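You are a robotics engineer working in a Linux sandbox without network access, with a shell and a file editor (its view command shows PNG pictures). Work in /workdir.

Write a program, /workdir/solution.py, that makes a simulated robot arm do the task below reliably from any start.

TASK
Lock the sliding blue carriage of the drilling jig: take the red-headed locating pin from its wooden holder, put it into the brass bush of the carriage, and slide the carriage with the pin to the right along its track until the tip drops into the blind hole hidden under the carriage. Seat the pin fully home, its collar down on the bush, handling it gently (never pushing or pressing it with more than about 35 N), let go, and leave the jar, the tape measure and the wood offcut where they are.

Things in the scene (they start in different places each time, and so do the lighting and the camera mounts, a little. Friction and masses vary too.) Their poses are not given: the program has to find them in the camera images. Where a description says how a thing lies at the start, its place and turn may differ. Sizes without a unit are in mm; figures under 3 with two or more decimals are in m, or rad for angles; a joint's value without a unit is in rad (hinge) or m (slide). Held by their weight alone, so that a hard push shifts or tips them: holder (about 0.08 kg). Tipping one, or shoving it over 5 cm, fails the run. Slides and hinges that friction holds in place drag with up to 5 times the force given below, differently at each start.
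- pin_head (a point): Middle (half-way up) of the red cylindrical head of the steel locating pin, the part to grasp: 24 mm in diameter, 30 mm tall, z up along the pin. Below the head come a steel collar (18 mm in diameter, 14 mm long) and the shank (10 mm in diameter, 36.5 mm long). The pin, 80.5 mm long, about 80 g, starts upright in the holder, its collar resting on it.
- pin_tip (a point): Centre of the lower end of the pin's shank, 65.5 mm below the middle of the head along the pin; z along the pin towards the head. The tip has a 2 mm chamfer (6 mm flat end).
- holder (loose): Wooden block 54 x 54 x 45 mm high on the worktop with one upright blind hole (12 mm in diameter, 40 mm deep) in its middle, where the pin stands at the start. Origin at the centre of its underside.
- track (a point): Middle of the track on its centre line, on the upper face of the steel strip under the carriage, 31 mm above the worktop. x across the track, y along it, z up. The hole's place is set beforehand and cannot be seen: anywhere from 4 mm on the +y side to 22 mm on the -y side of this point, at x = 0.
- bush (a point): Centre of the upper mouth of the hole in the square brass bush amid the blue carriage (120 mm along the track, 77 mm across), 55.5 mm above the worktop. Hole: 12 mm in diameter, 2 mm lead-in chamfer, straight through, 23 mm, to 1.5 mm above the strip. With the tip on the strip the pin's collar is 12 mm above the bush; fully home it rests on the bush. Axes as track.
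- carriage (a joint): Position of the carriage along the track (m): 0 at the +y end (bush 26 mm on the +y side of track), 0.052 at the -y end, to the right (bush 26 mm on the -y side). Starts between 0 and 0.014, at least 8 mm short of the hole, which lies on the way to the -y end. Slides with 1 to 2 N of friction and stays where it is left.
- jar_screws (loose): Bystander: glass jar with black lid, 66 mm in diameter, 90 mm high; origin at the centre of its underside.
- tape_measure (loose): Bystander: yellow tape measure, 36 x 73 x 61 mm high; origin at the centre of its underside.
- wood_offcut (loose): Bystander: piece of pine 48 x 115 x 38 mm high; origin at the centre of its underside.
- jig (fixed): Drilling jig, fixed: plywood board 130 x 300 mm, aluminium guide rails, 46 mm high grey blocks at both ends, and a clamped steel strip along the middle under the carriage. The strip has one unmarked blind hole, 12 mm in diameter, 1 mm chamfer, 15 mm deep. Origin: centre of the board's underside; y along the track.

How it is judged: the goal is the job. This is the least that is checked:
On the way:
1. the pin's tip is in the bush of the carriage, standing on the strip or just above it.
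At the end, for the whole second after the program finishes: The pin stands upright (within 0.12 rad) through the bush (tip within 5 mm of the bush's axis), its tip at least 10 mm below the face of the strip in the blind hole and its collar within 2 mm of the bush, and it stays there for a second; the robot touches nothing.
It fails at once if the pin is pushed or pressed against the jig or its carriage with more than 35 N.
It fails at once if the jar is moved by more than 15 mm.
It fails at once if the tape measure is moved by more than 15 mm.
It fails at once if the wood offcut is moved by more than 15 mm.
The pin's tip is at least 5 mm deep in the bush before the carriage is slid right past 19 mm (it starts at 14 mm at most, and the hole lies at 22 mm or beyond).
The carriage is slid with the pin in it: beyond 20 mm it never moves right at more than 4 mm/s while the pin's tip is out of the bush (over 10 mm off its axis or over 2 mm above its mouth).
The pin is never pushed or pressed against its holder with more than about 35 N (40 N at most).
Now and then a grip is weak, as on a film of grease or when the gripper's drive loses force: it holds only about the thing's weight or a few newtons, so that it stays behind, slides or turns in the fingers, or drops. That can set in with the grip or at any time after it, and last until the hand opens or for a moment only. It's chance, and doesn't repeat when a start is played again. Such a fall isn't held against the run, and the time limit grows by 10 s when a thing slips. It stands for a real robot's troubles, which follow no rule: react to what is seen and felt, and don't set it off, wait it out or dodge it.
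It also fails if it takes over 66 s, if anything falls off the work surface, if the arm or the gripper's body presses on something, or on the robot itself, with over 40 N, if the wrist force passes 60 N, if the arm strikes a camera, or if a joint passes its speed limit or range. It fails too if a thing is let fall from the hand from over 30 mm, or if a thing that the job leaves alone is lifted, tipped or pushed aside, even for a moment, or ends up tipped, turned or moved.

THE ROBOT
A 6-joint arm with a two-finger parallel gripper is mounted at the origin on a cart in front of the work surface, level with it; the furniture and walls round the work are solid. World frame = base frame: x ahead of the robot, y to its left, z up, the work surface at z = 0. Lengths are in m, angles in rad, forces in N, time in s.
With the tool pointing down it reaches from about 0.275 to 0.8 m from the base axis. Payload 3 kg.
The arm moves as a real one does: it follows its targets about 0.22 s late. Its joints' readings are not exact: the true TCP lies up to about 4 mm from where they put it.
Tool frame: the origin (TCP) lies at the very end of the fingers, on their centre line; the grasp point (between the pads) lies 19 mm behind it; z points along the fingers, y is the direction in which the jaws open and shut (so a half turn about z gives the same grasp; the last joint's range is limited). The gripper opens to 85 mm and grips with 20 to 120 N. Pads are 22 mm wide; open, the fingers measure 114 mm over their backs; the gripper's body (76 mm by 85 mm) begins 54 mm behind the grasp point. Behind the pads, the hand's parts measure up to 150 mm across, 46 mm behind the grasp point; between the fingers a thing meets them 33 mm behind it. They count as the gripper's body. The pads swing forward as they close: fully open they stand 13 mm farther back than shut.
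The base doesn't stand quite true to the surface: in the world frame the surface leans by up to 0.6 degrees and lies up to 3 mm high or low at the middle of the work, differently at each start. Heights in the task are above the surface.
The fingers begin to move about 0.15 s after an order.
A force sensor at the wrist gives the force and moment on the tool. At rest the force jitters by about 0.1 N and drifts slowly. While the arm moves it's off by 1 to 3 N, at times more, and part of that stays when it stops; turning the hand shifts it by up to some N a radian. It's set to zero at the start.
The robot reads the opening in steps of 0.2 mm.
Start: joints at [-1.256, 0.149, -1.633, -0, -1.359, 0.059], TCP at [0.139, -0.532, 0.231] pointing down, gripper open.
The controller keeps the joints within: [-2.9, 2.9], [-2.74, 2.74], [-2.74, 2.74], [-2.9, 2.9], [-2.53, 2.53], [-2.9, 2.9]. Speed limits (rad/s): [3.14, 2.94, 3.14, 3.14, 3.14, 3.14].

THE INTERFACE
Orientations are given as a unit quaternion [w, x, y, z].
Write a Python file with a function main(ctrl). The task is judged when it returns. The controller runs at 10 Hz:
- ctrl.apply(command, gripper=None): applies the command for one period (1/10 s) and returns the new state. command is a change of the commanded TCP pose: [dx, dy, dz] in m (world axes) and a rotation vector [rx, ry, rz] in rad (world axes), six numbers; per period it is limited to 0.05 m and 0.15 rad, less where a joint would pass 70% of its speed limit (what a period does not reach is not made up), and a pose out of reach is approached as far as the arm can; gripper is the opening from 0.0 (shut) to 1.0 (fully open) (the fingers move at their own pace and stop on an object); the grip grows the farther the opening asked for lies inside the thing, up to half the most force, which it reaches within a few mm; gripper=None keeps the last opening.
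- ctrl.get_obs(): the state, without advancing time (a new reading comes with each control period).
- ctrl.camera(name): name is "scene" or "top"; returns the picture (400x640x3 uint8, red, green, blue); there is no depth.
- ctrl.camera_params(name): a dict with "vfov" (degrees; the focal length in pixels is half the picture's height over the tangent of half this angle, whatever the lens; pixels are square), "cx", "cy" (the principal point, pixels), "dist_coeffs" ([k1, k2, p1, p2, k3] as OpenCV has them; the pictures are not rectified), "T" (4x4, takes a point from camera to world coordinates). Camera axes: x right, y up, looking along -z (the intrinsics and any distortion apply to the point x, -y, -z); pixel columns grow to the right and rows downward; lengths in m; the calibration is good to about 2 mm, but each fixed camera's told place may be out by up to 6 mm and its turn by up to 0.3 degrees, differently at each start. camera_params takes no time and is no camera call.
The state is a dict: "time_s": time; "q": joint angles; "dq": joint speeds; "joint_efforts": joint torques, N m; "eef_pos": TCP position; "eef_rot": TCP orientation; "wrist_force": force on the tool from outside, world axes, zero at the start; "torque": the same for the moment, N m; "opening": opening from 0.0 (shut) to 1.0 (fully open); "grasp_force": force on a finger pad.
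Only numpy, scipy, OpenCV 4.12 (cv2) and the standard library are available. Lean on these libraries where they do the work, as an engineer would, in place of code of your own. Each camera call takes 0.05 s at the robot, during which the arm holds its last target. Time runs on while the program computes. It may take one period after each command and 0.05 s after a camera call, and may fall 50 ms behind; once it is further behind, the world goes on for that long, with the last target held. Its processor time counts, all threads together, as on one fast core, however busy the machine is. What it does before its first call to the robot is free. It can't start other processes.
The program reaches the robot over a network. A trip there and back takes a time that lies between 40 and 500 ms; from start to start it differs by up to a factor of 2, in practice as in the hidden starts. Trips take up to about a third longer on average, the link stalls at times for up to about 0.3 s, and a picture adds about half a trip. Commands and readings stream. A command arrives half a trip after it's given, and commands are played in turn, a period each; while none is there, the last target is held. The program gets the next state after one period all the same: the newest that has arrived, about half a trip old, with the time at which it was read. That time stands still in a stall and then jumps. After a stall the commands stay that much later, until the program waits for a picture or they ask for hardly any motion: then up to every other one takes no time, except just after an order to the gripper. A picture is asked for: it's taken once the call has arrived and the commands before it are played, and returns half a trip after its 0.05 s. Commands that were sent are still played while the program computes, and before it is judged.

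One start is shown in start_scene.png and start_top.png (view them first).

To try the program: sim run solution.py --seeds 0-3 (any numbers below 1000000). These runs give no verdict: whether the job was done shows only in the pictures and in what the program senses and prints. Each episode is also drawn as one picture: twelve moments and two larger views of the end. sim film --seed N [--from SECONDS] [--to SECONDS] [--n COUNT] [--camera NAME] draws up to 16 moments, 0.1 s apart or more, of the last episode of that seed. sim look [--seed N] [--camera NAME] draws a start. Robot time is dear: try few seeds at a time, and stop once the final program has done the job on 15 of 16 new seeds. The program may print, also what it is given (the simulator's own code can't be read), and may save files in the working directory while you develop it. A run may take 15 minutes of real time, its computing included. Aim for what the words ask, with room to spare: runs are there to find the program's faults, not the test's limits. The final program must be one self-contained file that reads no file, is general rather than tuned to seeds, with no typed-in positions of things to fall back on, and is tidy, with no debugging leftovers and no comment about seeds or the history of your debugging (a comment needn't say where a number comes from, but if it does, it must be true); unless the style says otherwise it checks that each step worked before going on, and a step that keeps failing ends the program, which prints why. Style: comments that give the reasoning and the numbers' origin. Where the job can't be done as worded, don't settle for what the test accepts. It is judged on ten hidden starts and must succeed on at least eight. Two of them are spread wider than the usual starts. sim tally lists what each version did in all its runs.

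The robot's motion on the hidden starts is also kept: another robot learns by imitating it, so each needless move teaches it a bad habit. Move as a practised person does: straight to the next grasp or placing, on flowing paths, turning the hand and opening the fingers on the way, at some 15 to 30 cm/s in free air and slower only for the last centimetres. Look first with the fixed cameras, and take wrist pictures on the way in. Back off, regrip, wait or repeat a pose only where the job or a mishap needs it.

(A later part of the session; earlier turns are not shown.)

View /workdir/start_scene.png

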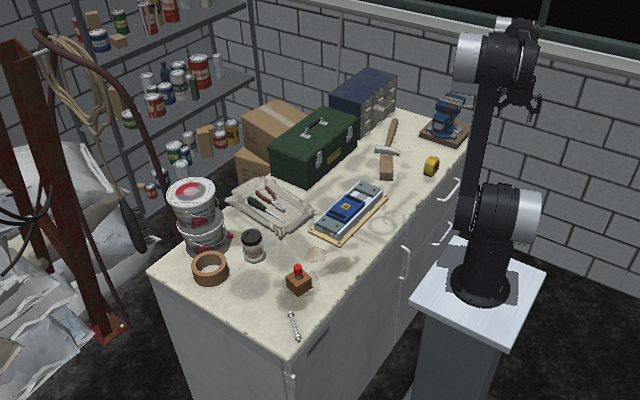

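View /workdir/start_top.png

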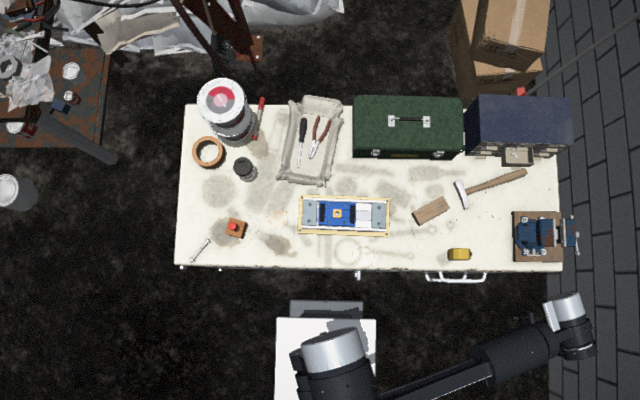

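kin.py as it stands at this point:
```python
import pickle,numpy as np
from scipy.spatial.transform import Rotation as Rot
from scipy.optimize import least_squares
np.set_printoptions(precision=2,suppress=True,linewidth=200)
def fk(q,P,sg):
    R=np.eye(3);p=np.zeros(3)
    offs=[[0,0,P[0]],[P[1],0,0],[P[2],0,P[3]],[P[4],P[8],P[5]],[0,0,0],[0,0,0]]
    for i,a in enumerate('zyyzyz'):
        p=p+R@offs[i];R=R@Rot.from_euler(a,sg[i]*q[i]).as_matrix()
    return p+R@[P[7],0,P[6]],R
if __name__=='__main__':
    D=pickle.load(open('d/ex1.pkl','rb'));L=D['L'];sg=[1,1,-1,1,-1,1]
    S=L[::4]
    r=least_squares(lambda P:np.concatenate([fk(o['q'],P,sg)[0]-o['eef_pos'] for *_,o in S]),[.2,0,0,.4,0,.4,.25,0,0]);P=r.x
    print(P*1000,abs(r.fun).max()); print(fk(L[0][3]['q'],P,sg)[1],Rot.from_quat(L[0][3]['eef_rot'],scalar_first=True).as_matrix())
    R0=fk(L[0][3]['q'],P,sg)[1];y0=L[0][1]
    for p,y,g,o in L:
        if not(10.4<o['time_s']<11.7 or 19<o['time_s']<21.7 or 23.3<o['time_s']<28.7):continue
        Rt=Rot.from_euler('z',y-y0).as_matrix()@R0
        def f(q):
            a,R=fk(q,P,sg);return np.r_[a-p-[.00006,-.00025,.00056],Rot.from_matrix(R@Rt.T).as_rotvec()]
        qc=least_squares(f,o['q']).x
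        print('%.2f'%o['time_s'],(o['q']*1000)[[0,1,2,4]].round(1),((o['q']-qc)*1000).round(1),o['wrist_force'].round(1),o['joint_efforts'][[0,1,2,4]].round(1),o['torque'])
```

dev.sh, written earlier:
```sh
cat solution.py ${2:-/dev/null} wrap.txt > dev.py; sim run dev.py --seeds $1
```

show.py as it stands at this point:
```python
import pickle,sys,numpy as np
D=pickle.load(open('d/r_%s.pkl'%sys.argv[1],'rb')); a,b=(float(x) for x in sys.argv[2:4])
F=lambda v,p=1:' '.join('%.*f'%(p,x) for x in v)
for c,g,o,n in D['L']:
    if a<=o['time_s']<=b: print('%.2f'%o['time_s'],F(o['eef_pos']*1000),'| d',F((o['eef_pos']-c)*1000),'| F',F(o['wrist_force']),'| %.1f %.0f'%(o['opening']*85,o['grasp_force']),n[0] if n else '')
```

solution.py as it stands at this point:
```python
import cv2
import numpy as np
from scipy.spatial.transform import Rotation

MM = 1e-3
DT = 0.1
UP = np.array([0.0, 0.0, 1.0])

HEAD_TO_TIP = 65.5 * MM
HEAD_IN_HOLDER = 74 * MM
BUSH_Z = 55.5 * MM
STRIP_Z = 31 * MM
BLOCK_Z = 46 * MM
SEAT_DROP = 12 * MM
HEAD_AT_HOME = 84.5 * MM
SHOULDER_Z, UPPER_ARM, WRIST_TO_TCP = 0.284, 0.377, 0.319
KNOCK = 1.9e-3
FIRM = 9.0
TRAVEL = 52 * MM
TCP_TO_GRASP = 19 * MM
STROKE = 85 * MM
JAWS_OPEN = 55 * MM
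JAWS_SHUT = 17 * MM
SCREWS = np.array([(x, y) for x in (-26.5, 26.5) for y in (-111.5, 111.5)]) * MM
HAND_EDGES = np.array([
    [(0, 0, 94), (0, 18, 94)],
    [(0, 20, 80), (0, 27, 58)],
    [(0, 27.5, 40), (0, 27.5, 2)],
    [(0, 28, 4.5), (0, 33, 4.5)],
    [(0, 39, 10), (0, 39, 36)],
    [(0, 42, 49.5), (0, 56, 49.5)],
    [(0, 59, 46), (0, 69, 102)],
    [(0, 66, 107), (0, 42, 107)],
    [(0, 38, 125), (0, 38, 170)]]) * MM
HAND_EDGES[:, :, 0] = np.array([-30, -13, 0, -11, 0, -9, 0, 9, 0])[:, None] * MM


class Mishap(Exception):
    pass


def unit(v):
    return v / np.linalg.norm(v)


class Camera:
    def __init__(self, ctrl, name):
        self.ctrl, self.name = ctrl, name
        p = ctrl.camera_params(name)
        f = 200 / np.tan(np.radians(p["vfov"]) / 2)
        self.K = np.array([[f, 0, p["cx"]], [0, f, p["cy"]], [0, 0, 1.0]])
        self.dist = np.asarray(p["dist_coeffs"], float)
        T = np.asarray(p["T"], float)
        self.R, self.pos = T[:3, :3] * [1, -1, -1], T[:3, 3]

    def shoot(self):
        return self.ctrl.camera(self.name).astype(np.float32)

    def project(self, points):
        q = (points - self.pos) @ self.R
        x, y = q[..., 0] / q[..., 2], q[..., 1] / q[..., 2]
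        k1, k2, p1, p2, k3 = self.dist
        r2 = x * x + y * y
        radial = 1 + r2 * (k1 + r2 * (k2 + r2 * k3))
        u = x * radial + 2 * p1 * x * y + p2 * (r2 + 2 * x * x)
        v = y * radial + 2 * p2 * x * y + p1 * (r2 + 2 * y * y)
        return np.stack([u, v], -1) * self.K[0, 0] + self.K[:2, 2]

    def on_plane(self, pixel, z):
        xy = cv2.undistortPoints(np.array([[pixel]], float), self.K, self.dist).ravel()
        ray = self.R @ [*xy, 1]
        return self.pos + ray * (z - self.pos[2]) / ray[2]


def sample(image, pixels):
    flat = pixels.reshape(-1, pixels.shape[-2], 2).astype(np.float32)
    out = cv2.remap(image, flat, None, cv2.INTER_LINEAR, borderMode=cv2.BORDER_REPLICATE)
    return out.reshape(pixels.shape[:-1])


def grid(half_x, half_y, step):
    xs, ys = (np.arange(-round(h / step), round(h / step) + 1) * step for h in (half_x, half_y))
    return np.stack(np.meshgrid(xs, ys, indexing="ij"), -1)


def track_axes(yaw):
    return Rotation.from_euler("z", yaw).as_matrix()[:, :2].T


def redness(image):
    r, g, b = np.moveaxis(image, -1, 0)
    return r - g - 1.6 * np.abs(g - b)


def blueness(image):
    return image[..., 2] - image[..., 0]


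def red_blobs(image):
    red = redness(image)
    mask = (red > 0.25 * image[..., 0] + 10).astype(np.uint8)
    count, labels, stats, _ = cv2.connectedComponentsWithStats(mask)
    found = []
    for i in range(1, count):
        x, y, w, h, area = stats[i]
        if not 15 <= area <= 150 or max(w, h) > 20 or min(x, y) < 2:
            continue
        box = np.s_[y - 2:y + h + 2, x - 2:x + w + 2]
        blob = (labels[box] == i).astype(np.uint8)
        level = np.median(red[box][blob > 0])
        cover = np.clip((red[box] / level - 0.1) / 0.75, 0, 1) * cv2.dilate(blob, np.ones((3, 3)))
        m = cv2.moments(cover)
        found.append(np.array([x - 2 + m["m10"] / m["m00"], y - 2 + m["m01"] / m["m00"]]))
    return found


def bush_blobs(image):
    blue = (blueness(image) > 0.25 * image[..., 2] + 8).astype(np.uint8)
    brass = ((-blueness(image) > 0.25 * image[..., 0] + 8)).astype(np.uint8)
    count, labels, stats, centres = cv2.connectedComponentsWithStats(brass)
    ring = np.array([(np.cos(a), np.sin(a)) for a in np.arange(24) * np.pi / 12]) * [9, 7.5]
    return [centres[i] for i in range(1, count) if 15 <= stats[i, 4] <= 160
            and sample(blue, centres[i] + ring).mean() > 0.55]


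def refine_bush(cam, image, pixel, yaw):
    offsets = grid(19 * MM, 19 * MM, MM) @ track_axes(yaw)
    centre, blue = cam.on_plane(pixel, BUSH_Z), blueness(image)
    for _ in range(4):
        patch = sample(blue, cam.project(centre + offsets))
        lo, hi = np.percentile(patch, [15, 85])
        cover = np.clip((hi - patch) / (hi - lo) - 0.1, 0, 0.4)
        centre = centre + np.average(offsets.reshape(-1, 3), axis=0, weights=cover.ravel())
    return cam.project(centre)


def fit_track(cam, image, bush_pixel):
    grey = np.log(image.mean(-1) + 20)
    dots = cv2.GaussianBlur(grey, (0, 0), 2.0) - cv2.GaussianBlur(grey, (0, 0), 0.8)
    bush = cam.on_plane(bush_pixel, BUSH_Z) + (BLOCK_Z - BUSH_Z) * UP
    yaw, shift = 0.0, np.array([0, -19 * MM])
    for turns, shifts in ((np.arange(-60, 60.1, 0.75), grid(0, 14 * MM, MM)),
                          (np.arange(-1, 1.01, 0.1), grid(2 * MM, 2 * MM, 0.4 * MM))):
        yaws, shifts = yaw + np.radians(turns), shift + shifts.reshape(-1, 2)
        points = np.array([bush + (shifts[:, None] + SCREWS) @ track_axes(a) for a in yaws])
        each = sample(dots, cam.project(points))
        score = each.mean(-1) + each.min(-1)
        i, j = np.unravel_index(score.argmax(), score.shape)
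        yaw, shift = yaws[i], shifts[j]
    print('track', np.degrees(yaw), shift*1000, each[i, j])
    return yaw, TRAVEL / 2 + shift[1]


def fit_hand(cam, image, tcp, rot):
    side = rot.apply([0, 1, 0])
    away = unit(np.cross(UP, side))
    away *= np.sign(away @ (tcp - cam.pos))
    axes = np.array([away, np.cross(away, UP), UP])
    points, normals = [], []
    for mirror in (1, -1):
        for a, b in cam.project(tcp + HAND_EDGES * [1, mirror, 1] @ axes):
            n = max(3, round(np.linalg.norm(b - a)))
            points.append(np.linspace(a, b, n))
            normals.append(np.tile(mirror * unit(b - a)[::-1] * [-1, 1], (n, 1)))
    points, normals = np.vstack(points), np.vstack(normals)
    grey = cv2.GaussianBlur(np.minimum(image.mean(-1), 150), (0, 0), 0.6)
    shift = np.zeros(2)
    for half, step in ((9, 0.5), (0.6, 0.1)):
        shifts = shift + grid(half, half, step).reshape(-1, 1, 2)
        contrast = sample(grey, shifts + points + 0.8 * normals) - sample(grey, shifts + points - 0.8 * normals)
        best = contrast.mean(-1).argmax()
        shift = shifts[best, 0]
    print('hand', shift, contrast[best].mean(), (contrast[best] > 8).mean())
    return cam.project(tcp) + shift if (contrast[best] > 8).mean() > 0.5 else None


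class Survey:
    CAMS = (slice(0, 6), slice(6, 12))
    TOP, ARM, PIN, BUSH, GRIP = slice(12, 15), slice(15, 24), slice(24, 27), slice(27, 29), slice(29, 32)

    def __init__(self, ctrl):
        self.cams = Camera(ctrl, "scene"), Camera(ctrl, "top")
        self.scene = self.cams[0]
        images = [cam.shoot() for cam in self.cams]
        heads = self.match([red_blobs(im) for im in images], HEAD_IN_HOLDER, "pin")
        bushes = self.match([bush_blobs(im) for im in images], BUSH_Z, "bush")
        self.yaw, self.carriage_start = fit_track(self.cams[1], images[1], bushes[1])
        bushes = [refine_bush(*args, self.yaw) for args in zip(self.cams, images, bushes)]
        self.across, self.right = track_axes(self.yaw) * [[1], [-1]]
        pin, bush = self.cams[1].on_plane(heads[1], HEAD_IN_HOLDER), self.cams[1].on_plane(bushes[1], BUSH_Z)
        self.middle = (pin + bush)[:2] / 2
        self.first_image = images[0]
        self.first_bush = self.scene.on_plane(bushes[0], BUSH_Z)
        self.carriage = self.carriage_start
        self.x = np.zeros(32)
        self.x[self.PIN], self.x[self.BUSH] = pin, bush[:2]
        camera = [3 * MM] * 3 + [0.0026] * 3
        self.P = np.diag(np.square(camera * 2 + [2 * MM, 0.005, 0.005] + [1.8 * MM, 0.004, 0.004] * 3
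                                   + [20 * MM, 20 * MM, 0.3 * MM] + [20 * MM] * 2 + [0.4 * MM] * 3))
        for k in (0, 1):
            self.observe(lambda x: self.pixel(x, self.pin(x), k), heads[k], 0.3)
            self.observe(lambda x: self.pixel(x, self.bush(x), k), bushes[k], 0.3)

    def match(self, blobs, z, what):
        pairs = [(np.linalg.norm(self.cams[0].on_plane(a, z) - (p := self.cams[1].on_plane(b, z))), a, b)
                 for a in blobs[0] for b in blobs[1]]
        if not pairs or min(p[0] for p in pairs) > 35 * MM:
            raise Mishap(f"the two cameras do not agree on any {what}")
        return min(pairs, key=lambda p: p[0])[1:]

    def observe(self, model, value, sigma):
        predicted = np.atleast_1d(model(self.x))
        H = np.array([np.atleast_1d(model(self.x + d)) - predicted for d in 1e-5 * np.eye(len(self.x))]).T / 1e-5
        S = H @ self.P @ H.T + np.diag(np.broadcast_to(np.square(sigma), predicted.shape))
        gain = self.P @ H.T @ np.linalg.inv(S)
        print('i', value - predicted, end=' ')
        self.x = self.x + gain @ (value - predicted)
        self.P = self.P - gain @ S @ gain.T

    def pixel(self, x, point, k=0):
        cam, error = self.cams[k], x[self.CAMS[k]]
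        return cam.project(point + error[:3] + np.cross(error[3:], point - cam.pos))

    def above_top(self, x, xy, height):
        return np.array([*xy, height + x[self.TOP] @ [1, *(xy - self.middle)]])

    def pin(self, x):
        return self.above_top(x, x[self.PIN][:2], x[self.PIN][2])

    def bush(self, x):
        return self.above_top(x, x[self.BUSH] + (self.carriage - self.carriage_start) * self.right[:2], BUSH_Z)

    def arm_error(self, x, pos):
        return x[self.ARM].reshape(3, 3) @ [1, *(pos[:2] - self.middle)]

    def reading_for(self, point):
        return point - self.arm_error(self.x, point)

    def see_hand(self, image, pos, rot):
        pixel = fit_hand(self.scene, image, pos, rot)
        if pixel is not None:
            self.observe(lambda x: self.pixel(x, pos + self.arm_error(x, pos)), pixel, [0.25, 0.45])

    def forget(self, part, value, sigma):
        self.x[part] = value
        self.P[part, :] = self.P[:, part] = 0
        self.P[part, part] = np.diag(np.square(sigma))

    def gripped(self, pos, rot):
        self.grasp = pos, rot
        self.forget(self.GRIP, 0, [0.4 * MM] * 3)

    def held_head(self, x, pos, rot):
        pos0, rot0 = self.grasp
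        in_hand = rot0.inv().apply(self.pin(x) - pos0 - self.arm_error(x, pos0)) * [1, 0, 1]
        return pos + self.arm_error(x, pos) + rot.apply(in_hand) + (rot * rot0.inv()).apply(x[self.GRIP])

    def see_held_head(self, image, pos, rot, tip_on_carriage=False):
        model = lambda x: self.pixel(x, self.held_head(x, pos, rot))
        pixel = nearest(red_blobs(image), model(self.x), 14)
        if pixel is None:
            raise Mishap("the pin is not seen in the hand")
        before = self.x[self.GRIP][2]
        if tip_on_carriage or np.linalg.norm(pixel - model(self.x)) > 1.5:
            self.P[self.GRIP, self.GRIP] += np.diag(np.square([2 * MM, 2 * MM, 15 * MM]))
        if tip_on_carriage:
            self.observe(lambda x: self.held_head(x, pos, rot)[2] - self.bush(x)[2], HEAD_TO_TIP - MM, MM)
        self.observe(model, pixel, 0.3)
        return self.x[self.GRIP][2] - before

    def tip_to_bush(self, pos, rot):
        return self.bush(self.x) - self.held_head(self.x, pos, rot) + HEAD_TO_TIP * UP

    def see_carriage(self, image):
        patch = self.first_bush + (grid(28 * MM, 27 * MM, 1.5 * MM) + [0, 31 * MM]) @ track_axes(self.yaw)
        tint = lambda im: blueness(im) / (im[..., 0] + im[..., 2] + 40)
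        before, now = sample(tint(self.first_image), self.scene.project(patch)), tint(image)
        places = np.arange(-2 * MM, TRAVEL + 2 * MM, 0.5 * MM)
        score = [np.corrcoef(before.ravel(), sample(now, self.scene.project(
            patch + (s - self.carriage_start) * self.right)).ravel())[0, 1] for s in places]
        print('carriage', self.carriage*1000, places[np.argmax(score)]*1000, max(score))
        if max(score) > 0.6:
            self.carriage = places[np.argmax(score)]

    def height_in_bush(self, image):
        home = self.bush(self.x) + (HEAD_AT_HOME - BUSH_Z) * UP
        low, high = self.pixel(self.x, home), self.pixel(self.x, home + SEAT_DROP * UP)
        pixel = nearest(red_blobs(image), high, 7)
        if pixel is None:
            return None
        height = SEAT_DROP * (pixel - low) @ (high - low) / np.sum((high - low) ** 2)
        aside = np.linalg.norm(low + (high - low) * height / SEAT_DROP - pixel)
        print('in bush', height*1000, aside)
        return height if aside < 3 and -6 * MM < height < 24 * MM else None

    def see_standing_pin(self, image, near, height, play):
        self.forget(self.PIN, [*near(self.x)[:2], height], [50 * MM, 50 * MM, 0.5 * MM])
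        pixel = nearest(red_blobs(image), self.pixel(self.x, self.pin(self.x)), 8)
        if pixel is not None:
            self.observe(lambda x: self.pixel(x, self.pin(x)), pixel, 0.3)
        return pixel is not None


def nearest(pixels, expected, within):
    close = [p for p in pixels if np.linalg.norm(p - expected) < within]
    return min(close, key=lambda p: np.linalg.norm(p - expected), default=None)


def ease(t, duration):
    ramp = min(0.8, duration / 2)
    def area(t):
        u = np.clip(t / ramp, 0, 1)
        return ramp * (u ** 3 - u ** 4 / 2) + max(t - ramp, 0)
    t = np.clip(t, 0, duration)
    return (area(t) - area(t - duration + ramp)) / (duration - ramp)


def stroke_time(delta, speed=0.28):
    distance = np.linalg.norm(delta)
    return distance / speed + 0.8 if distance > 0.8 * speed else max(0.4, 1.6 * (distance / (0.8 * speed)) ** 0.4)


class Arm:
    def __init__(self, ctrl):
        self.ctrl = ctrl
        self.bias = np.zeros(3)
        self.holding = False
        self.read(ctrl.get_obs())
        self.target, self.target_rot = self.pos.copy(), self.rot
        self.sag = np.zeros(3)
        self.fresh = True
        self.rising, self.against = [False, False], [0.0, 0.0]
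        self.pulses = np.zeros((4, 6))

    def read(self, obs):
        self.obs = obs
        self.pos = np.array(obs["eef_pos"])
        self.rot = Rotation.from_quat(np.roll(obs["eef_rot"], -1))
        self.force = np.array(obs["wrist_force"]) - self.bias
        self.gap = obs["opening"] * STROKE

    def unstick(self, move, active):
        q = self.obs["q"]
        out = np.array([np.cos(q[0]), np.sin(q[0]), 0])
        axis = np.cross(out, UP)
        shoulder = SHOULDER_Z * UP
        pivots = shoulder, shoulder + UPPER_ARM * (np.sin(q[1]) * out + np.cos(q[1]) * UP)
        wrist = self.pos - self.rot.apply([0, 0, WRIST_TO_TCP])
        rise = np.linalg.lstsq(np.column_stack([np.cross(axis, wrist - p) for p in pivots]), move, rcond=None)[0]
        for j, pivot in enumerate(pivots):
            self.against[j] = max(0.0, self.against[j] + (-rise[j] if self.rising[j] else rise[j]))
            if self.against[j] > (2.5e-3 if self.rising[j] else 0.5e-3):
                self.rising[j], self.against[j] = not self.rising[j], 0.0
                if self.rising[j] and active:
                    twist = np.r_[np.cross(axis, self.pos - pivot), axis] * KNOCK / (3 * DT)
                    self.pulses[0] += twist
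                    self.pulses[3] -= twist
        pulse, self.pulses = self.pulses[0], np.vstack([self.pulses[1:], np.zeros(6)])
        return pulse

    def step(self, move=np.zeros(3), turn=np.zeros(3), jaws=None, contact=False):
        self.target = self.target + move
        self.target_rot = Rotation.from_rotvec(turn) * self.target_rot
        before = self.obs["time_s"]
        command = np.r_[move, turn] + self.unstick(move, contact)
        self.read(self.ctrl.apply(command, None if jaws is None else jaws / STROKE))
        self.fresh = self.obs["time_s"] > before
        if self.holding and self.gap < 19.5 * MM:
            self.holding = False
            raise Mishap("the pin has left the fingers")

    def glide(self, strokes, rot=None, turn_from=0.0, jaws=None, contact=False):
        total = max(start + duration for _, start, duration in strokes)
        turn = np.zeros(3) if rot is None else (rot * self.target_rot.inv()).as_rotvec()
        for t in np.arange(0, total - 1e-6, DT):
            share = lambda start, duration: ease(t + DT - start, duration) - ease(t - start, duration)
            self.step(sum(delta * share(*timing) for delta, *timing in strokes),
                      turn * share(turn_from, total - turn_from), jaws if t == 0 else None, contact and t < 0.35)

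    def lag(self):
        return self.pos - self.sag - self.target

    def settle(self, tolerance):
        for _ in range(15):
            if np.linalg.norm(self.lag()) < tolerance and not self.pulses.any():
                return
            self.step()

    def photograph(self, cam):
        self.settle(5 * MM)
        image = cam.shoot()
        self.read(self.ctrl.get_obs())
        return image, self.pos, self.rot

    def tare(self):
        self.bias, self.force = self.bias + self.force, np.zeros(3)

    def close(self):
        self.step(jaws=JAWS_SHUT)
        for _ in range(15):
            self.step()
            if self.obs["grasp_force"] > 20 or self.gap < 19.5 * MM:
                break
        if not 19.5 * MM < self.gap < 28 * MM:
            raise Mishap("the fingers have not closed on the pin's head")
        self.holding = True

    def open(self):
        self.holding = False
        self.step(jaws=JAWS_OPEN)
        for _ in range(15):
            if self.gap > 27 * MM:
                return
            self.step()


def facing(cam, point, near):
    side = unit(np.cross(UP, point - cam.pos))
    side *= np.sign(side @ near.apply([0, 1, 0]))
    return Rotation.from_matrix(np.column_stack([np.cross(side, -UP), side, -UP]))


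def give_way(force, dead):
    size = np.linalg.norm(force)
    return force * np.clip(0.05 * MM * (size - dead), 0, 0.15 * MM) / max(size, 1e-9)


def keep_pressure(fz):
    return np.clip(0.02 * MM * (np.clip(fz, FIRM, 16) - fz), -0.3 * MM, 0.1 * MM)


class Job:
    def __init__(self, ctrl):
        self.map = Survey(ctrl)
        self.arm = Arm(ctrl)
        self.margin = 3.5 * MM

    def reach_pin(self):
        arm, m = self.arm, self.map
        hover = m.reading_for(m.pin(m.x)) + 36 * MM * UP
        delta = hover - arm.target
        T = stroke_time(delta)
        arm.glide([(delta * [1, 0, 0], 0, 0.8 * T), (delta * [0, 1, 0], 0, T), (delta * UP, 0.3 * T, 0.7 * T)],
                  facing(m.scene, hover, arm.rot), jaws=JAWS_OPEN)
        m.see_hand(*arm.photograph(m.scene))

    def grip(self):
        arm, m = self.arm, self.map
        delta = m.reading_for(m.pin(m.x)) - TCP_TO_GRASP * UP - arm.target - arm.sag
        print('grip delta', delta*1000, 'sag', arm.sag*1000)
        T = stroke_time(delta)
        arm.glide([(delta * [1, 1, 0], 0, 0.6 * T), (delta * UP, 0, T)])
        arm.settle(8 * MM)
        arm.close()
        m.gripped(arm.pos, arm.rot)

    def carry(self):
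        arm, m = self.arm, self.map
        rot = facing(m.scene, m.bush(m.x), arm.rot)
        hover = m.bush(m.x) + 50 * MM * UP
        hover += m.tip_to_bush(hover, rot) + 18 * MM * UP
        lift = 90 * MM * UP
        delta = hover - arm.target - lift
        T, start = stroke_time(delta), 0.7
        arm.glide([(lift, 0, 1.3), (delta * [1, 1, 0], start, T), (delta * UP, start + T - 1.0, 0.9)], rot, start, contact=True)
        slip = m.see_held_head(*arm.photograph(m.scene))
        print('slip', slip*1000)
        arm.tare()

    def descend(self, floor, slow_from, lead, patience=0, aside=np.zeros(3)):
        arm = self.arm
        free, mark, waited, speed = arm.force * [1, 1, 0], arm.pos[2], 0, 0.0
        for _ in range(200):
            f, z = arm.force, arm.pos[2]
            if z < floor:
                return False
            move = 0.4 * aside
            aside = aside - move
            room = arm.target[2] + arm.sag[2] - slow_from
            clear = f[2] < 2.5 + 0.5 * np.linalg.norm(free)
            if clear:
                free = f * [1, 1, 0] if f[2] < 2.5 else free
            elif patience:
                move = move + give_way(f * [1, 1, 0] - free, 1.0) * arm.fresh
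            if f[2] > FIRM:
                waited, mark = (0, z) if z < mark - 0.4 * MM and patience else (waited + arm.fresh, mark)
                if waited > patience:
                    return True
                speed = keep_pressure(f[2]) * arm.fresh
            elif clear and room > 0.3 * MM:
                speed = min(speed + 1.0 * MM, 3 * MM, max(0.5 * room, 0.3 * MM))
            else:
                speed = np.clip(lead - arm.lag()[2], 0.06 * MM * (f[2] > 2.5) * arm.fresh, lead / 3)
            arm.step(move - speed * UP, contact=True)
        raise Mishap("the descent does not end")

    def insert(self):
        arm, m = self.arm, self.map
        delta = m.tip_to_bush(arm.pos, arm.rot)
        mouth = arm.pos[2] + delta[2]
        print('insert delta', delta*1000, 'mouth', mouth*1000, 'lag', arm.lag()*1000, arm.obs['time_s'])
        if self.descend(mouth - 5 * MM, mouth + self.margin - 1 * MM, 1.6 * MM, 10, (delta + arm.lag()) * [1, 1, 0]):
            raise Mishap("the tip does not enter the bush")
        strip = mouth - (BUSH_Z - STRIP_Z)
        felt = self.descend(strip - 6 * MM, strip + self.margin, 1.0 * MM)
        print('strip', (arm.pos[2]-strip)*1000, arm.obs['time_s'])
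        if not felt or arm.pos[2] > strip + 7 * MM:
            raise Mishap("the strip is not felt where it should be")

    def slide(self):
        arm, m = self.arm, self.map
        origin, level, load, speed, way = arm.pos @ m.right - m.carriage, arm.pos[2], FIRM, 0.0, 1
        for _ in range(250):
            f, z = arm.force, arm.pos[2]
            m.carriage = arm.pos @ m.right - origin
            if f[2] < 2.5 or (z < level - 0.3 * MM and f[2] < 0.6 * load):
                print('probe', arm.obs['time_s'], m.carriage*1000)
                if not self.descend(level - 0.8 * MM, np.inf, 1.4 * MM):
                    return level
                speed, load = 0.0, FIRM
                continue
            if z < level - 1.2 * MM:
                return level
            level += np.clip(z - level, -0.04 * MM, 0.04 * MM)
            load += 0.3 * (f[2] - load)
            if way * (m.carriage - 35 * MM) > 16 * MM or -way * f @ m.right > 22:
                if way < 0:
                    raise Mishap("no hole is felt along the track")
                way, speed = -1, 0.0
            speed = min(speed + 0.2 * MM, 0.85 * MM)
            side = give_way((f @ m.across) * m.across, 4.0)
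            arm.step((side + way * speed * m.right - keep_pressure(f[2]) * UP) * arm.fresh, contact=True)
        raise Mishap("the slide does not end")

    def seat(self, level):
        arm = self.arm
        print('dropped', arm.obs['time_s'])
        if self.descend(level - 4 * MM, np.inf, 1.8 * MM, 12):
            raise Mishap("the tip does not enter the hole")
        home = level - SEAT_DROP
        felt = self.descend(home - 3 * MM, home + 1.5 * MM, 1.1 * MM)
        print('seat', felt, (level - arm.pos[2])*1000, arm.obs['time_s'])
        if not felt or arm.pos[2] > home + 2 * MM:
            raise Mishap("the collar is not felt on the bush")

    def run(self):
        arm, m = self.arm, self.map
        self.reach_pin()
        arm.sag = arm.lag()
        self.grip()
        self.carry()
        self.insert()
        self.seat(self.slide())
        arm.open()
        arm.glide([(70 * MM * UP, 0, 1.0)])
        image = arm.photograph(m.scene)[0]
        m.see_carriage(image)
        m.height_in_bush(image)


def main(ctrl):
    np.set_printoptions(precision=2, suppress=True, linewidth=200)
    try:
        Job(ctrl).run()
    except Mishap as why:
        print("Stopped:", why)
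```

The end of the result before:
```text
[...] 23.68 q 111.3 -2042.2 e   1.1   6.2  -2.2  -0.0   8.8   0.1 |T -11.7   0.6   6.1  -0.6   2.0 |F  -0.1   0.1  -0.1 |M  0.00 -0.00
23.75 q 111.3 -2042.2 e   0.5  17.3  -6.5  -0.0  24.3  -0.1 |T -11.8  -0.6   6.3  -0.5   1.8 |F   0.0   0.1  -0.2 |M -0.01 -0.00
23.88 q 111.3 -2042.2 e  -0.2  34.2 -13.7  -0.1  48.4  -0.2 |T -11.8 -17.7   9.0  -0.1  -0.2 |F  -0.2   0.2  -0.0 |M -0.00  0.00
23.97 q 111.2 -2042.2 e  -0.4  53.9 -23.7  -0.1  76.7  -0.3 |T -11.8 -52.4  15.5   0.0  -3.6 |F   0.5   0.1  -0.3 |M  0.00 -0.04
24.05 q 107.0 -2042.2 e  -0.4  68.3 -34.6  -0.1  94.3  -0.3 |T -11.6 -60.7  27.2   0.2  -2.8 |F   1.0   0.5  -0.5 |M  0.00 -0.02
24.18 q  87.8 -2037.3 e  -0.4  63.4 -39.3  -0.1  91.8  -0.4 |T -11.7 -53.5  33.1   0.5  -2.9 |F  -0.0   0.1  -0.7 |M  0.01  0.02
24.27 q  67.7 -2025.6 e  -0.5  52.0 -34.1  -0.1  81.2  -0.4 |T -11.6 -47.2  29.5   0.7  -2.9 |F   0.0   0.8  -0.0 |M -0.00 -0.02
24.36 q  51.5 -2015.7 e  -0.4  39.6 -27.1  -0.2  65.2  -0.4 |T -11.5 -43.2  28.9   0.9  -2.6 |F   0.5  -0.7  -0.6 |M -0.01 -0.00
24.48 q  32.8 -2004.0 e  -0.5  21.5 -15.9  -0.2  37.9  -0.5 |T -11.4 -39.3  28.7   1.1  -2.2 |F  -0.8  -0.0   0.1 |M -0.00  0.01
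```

```bash
cd /workdir; cat > idn.py <<'E'
import sys,pickle,numpy as np,matplotlib
E
python3 -c "import matplotlib" ; cat > idn.py <<'E'
import sys,pickle,numpy as np,cv2
from kin import *
from scipy.signal import lfilter
P=np.array([283.88,0,.06,376.82,0,504.23,319.48,0,-32.36])/1000;sg=[1,1,-1,1,-1,1]
def load(key,a,b):
    L=pickle.load(open('d/r_%s.pkl'%key,'rb'))['L'];L=[r for r in L if a<=r[2]['time_s']<=b]
    Rt=fk(L[0][2]['q'],P,sg)[1];qc=[];rot=0;prev=L[0][0];ax=np.cross([0,0,1],[np.cos(L[0][2]['q'][0]),np.sin(L[0][2]['q'][0]),0])
    for c,g,o,n in L:
        d=(c-prev)*1000;prev=c
        if d[2]>2.2 and n[0]=='slide': rot-=6.33e-3*(2 if d[2]>5 else 1)
        if d[2]<-2.2 and rot<-1e-4: rot+=6.33e-3*(2 if d[2]<-5 else 1)
        R_=Rot.from_rotvec(ax*rot).as_matrix()@Rt
        def f(q):
            p,R=fk(q,P,sg);return np.r_[p-c-[.00006,-.00025,.00056],Rot.from_matrix(R@R_.T).as_rotvec()]
        qc.append(least_squares(f,o['q']).x)
    t=np.array([r[2]['time_s'] for r in L]);return t,np.array(qc),*[np.array([r[2][k] for r in L]) for k in('q','joint_efforts','wrist_force')]
def filt(t,qc,d,tau):
    t0=np.median(t-.1*np.arange(len(t)))+.1*np.arange(len(t));tt=np.arange(t0[0]-1,t0[-1]+1,.002)
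    u=np.interp(tt-d,t0,qc)-qc[0];a=np.exp(-.002/tau);u=lfilter([1-a],[1,-a],lfilter([1-a],[1,-a],u))
    return np.interp(t,tt,u)+qc[0]
def plot(ax,t,ys,lo,hi,lab):
    h,w=ax.shape[:2]
    for v in np.arange(lo,hi,10):cv2.line(ax,(0,int(h*(hi-v)/(hi-lo))),(w,int(h*(hi-v)/(hi-lo))),(200,)*3 if v else (0,)*3)
    for y,c in zip(ys,[(255,0,0),(0,150,0),(0,0,255),(0,160,255)]):cv2.polylines(ax,[np.c_[(t-t[0])/(t[-1]-t[0])*w,h*(hi-y)/(hi-lo)].astype('i')],False,c,1,cv2.LINE_AA)
    cv2.putText(ax,lab,(3,12),0,.45,(0,0,0))
if __name__=='__main__':
  rows=[]
  for key,a,b in[('79caa',10.3,24),('a1022',10.3,23.3),('282db',10.8,23.8)]:
    t,qc,q,T,F=load(key,a,b);m=t<a+4.5
    r=least_squares(lambda x:(filt(t,qc[:,4],x[0],x[1])+x[2]-q[:,4])[m&(t>a+1.5)]*1000,[.15,.08,0]);print(r.x*1000,np.std(r.fun))
    row=[]
    for j in(0,1,2):
        e=(filt(t,qc[:,j],*r.x[:2])-q[:,j])*1000
        ax=np.full((300,520,3),255,'u1');plot(ax,t,[e*3,T[:,j]-T[40,j],np.linalg.norm(F,axis=1),(q[:,j]-q[50,j])*1000],-50,40,'%s j%d blue 3e green T red F orange q'%(key,j+1));row.append(ax)
    rows.append(np.hstack(row))
  cv2.imwrite('z.png',np.vstack(rows))
E
python3 idn.py
```

View /workdir/z.png

```text
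[163.6   83.38  -4.33] 0.053167988293043644
Traceback (most recent call last):
  File "<string>", line 1, in <module>
    import matplotlib
ModuleNotFoundError: No module named 'matplotlib'
Traceback (most recent call last):
  File "/workdir/idn.py", line 29, in <module>
    t,qc,q,T,F=load(key,a,b);m=t<a+4.5
               ~~~~^^^^^^^^^
  File "/workdir/idn.py", line 10, in load
    if d[2]>2.2 and n[0]=='slide': rot-=6.33e-3*(2 if d[2]>5 else 1)
                    ~^^^
IndexError: list index out of range
```

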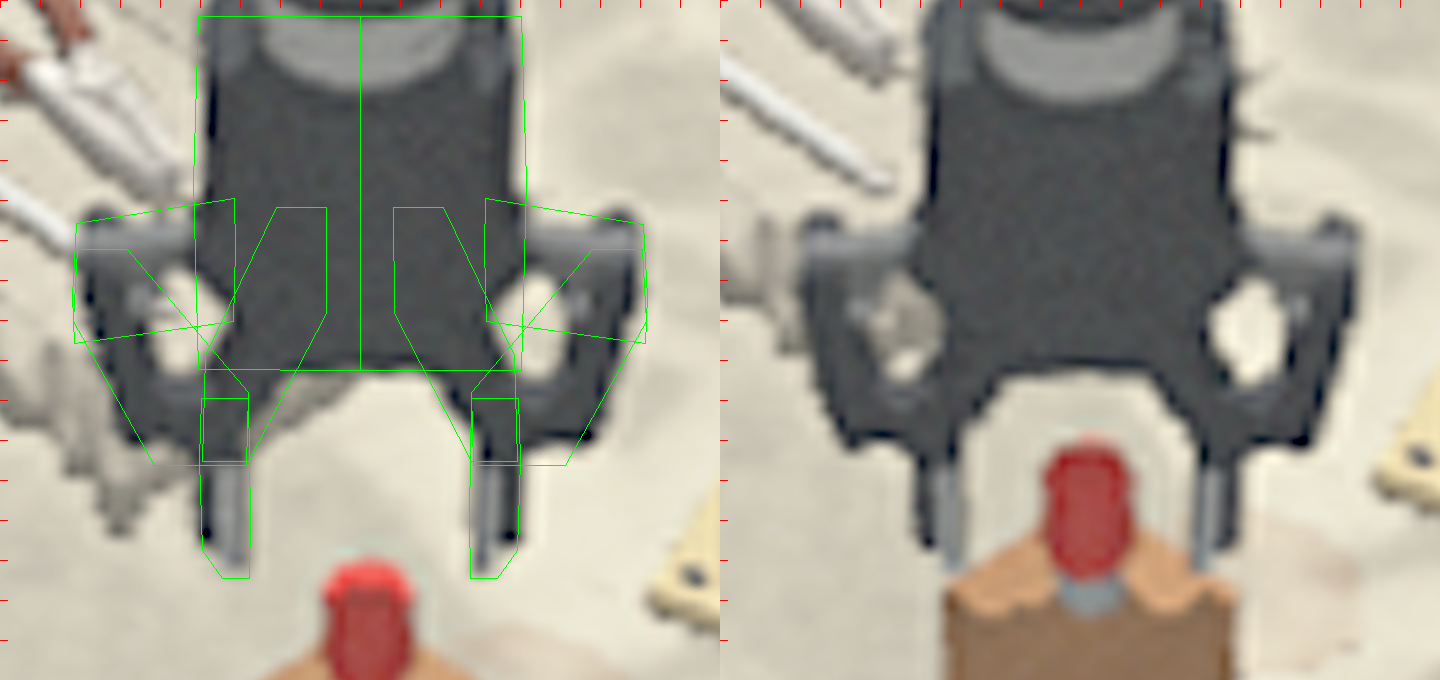

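```bash
cd /workdir; sed -i "s/n\[0\]=='slide'/'slide' in n/" idn.py; python3 idn.py
```

View /workdir/z.png

```text
[163.6   83.38  -4.33] 0.053167988293043644
[219.87  85.37  -2.93] 0.0755046939168686
[201.89  85.55  -0.23] 0.03037944492616156
```

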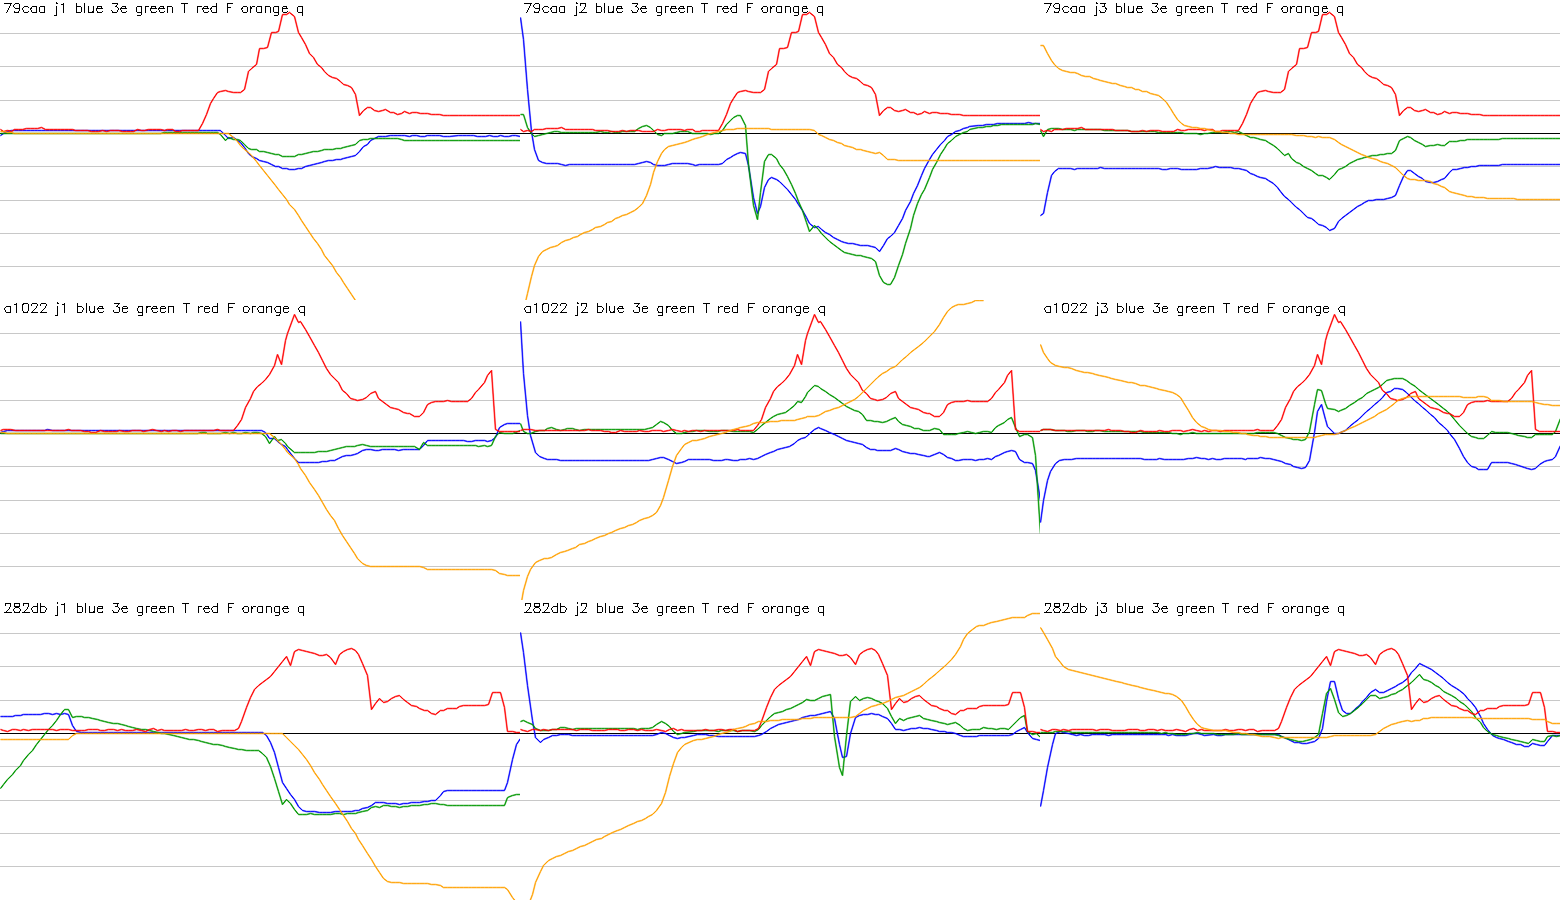

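```bash
cd /workdir; python3 show.py a1022 6.6 8; python3 - <<'E'
s=open('solution.py').read()
def cut(s,a,b,new):
    i=s.index(a);j=s.index(b,i);return s[:i]+new+s[j:]
s=s.replace("KNOCK = 1.9e-3\nFIRM = 9.0\n","SHOULDER, ELBOW, WRIST = 1, 2, 4\nLIFT_SIGN = {SHOULDER: -1, ELBOW: 1}\nFRICTION_BAND = {SHOULDER: 44.0, ELBOW: 23.0}\nSERVO_STIFFNESS = {SHOULDER: 4400.0, ELBOW: 2350.0}\n")
s=s.replace("""        self.rising, self.against = [False, False], [0.0, 0.0]
        self.pulses = np.zeros((4, 6))
""","""        self.queued = []
""")
s=cut(s,"    def unstick(","        self.fresh = self.obs",'''    def outward(self):
        return unit(self.pos * [1, 1, 0])

    def lifting(self, joint):
        out, bend = self.outward(), self.obs["q"][SHOULDER]
        pivot = {SHOULDER: SHOULDER_Z * UP,
                 ELBOW: SHOULDER_Z * UP + UPPER_ARM * (np.sin(bend) * out + np.cos(bend) * UP),
                 WRIST: self.pos - self.rot.apply([0, 0, WRIST_TO_TCP])}[joint]
        axis = np.cross(out, UP)
        return np.r_[np.cross(axis, self.pos - pivot), axis]

    def lowering(self, joint):
        twists = np.array([self.lifting(joint), self.lifting(WRIST)])
        at_bush = twists[:, :3] + np.cross(twists[:, 3:], -35 * MM * UP)
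        return np.linalg.solve(np.array([at_bush @ self.outward(), at_bush @ UP]), [0, -1]) @ twists

    def reverse(self, *joints):
        twist = sum(self.lifting(joint) for joint in joints)
        self.queued = [6.3e-3 * twist, 0, 0, -5.7e-3 * twist]

    def step(self, twist=np.zeros(6), jaws=None):
        if self.queued:
            twist = twist + self.queued.pop(0)
        self.target = self.target + twist[:3]
        self.target_rot = Rotation.from_rotvec(twist[3:]) * self.target_rot
        before = self.obs["time_s"]
        self.read(self.ctrl.apply(twist, None if jaws is None else jaws / STROKE))
''')
s=cut(s,"    def glide(","    def lag(",'''    def glide(self, strokes, rot=None, turn_from=0.0, jaws=None):
        total = max(start + duration for _, start, duration in strokes)
        turn = np.zeros(3) if rot is None else (rot * self.target_rot.inv()).as_rotvec()
        for t in np.arange(0, total - 1e-6, DT):
            share = lambda start, duration: ease(t + DT - start, duration) - ease(t - start, duration)
            self.step(np.r_[sum(delta * share(*timing) for delta, *timing in strokes),
                            turn * share(turn_from, total - turn_from)], jaws if t == 0 else None)

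''')
s=s.replace(" and not self.pulses.any()","")
s=cut(s,"def give_way(","class Job","DOWN = np.r_[-UP, 0, 0, 0]\n\n\n")
s=s.replace("        arm.glide([(lift, 0, 1.3)","        arm.reverse(SHOULDER, ELBOW)\n        arm.glide([(lift, 0, 1.3)").replace(", rot, start, contact=True)",", rot, start)")
s=cut(s,"    def descend(","    def run(",'''    def push(self):
        f = self.arm.force
        return f[2] - 0.5 * np.linalg.norm(f[:2])

    def hurry_down(self, height, aside=np.zeros(3)):
        arm, speed = self.arm, 0.0
        while (room := arm.target[2] + arm.sag[2] - height) > 0.3 * MM and self.push() < 3.5:
            speed = min(speed + 1.2 * MM, 3.5 * MM, max(0.6 * room, 0.4 * MM), room)
            arm.step(speed * DOWN + np.r_[0.5 * aside, 0, 0, 0])
            aside = 0.5 * aside

    def feel_down(self, twist, speed, floor, limit):
        arm = self.arm
        for _ in range(100):
            if arm.pos[2] < floor:
                return False
            if self.push() > limit or np.linalg.norm(arm.force) > 25:
                return True
            arm.step(twist * (1.5 * MM if self.push() > 2.5 else speed) * DT * arm.fresh)
        raise Mishap("the hand does not go down")

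    def insert(self):
        arm, m = self.arm, self.map
        delta = m.tip_to_bush(arm.pos, arm.rot)
        mouth = arm.pos[2] + delta[2]
        print('insert delta', delta*1000, 'mouth', mouth*1000, 'lag', arm.lag()*1000, arm.obs['time_s'])
        self.hurry_down(mouth + self.margin - 1 * MM, (delta + arm.lag()) * [1, 1, 0])
        self.feel_down(DOWN, 4.5 * MM, mouth + 1 * MM, 12)
        self.effort_down = np.array(arm.obs["joint_efforts"])
        if self.feel_down(DOWN, 4.5 * MM, mouth - 3.5 * MM, 12):
            raise Mishap("the tip does not enter the bush")
        return mouth - (BUSH_Z - STRIP_Z)

    def land(self, strip):
        arm, m = self.arm, self.map
        self.hurry_down(strip + self.margin)
        outward = unit((arm.pos + 12 * MM * m.right) * [1, 1, 0]) @ m.right > -0.02
        self.yielder, self.presser = (ELBOW, SHOULDER) if outward else (SHOULDER, ELBOW)
        arm.reverse(self.yielder)
        felt = self.feel_down(arm.lowering(self.presser), 3 * MM, strip - 6 * MM, 5)
        print('strip', (arm.pos[2]-strip)*1000, arm.obs['time_s'], outward)
        if not felt or arm.pos[2] > strip + 7 * MM:
            raise Mishap("the strip is not felt where it should be")
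        j, lift = self.yielder, arm.lifting(self.yielder)
        slack = (FRICTION_BAND[j] - LIFT_SIGN[j] * (arm.obs["joint_efforts"][j] - self.effort_down[j])
                 - arm.force[2] * lift[2])
        print('slack', slack)
        if slack > 0.25 * FRICTION_BAND[j]:
            arm.step(lift * slack / SERVO_STIFFNESS[j])

    def drag(self, level, top_speed):
        arm, m = self.arm, self.map
        origin, load, speed = arm.pos @ m.right - m.carriage, arm.force[2], 0.0
        for _ in range(200):
            fz, z = arm.force[2], arm.pos[2]
            m.carriage = arm.pos @ m.right - origin
            if fz < 2.5 or (z < level - 0.3 * MM and fz < 0.65 * load) or z < level - 0.8 * MM:
                return level
            if m.carriage > 51 * MM or -arm.force @ m.right > 22:
                raise Mishap("no hole is felt along the track")
            level += np.clip(z - level, -0.02 * MM, 0.02 * MM)
            load += 0.2 * (fz - load)
            speed = min(speed + 3 * MM, top_speed) if fz < 22 else 0.0
            press = arm.lowering(self.presser) * np.clip(0.025 * MM * (10 - fz), 0, 0.1 * MM)
            relief = arm.lifting(self.yielder) * np.clip(0.05e-3 * (fz - 16), 0, 0.6e-3)
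            arm.step((np.r_[speed * DT * m.right, 0, 0, 0] + press + relief) * arm.fresh)
        raise Mishap("the carriage does not move")

    def slide(self):
        arm, m = self.arm, self.map
        level, speed = arm.pos[2], 9 * MM
        for _ in range(6):
            level = self.drag(level, speed)
            edge = arm.pos @ m.right
            print('probe', arm.obs['time_s'], m.carriage*1000)
            if not self.feel_down(arm.lowering(self.presser), 4.5 * MM, level - 3.5 * MM, 10):
                return level
            m.carriage += arm.pos @ m.right - edge
            if arm.pos[2] < level - 0.6 * MM:
                raise Mishap("the tip is caught on the hole's rim")
        raise Mishap("the tip keeps losing the strip")

    def seat(self, level):
        arm = self.arm
        print('dropped', arm.obs['time_s'])
        home, twist = level - SEAT_DROP, arm.lowering(self.presser)
        self.feel_down(twist, 6 * MM, home + 4 * MM, 8)
        felt = self.feel_down(twist, 2.5 * MM, home - 3 * MM, 4)
        print('seat', felt, (level - arm.pos[2])*1000, arm.obs['time_s'])
        if not felt or arm.pos[2] > home + 2 * MM:
            raise Mishap("the collar is not felt on the bush")

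''')
s=s.replace("        self.insert()\n","        self.land(self.insert())\n")
open('solution.py','w').write(s)
E
sed -i "s/s.L.append((s.c,g,o,/s.L.append((s.c,np.array(c),o,/" wrap.txt; sh dev.sh 0,1,3
```

```text
6.66 474.4 226.7 56.8 | d 0.3 -0.2 0.8 | F 0.0 0.6 8.5 | 22.4 59 close
6.76 474.4 226.7 56.8 | d 0.3 -0.2 0.5 | F 0.1 0.7 8.9 | 22.4 59 carry
6.85 474.4 226.7 56.8 | d -4.3 -2.8 -7.4 | F 0.1 0.7 8.9 | 22.4 59 carry
6.94 474.4 226.7 56.8 | d -4.3 -2.8 -12.0 | F 0.2 0.7 8.8 | 22.4 59 carry
7.06 474.4 226.7 56.8 | d -4.3 -2.7 -19.7 | F 0.1 0.7 8.9 | 22.4 59 carry
7.16 474.4 226.7 56.8 | d 0.3 -0.2 -24.4 | F 0.2 0.6 8.7 | 22.4 59 carry
7.27 474.2 226.6 57.9 | d 0.1 -0.3 -36.2 | F 0.1 -0.2 -1.8 | 22.4 59 carry
7.34 473.7 226.3 62.4 | d -0.5 -0.6 -45.5 | F -0.7 -0.1 -1.2 | 22.4 59 carry
7.45 474.2 226.6 72.7 | d 0.1 0.0 -48.1 | F 0.6 0.4 -0.1 | 22.4 59 carry
7.56 474.2 226.5 84.7 | d 0.5 2.6 -46.8 | F -0.3 -0.2 -1.4 | 22.4 59 carry
7.66 474.2 226.6 97.5 | d 1.6 9.1 -41.7 | F -0.6 -0.7 -0.5 | 22.4 59 carry
7.76 474.4 226.5 110.7 | d 3.6 20.3 -33.1 | F 0.2 -0.8 0.8 | 22.4 59 carry
7.86 474.3 224.8 122.5 | d 6.2 34.9 -23.2 | F -0.4 0.8 -1.0 | 22.4 59 carry
7.96 473.7 220.6 132.1 | d 9.0 51.7 -13.9 | F 0.6 1.3 -0.6 | 22.4 59 carry
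seed 0: ran (25.7 s)
  peaks (forces smoothed over 0.04 s; joint_speed as a share of its limit): {'wrist_N': 20.67, 'joint_speed': 0.23}
  printed:
    track -14.15 [  1.6 -18.4] [0.21 0.21 0.24 0.22]
    i [4.4  0.45] i [3.15 1.71] i [-1.65 -3.1 ] i [ 1.97 -0.83] hand [2.7 0.9] 35.356144 0.8562091503267973
    i [ 0.7  -0.47] grip delta [  1.05   2.47 -56.03] sag [-0.15 -0.43  0.68]
    i [0.2  0.47] slip -0.045507245602082226
    insert delta [  0.    -0.47 -19.27] mouth 101.78502406683478 lag [0.45 0.37 0.81] 10.0833
    strip -0.9933438363776137 15.4917 False
    slack 44.59130520785257
    probe 19.2917 35.91339629564949
    dropped 20.3833
    seat True 11.766237942559709 22.3917
    carriage 35.91339629564949 37.5 0.93664119585122
    in bush 0.37288076021213934 0.22576930362950737
    LOG 79caa
seed 1: ran (22.8 s)
  peaks (forces smoothed over 0.04 s; joint_speed as a share of its limit): {'wrist_N': 20.41, 'joint_speed': 0.24}
  printed:
    track 12.45 [ -0.4 -11.6] [0.17 0.15 0.17 0.17]
    i [-0.74 -1.3 ] i [-1.38 -0.23] i [-0.86  1.37] i [ 1.43 -0.06] hand [-1.5  0.6] 54.178333 0.9671052631578947
    i [-0.73  0.81] grip delta [ -0.26  -2.48 -54.86] sag [-0.21 -0.35  0.64]
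    i [-0.12  0.7 ] slip -0.09013011092176186
    insert delta [ -0.39  -0.93 -18.74] mouth 103.89156104784503 lag [0.45 0.18 0.56] 9.6333
    strip 0.2563681648325711 14.5 True
    slack 4.741984577602102
    probe 16.825 29.053082328738324
    dropped 17.825
    seat True 11.622054362371431 19.425
    carriage 29.053082328738324 30.0 0.9798050834319431
    in bush 3.499977300463378 0.20980062453011072
    LOG a1022
seed 3: ran (24.27 s, 0.05 s of it while the program computed)
  peaks (forces smoothed over 0.04 s; joint_speed as a share of its limit): {'wrist_N': 20.99, 'joint_speed': 0.25}
  printed:
    track 2.65 [  0.  -13.8] [0.24 0.22 0.24 0.26]
    i [-1.88  0.04] i [-1.94  0.78] i [0.74 1.2 ] i [ 1.27 -0.27] hand [-1.1 -1.5] 52.43184 0.9084967320261438
    i [ 0.12 -2.07] grip delta [ -2.89   4.62 -57.52] sag [-0.06 -0.49  0.7 ]
    i [-0.05 -0.46] slip 0.034655792909620266
    insert delta [ -1.18   0.31 -21.41] mouth 98.88547793739635 lag [0.49 0.31 1.13] 10.4583
    strip 0.2705309574182052 15.4583 True
    slack 4.366468643839459
    probe 18.2667 30.24016800915424
    dropped 19.1667
    seat True 11.688637453867972 21.0667
    carriage 30.24016800915424 32.0 0.9641244475326048
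    in bush 0.9871795060550964 0.12059265246509496
    LOG 282db
seed 0 drawn, picture: /workdir/pics/film_14_0.png
seed 1 drawn, picture: /workdir/pics/film_14_1.png
seed 3 drawn, picture: /workdir/pics/film_14_3.png
3 run
```

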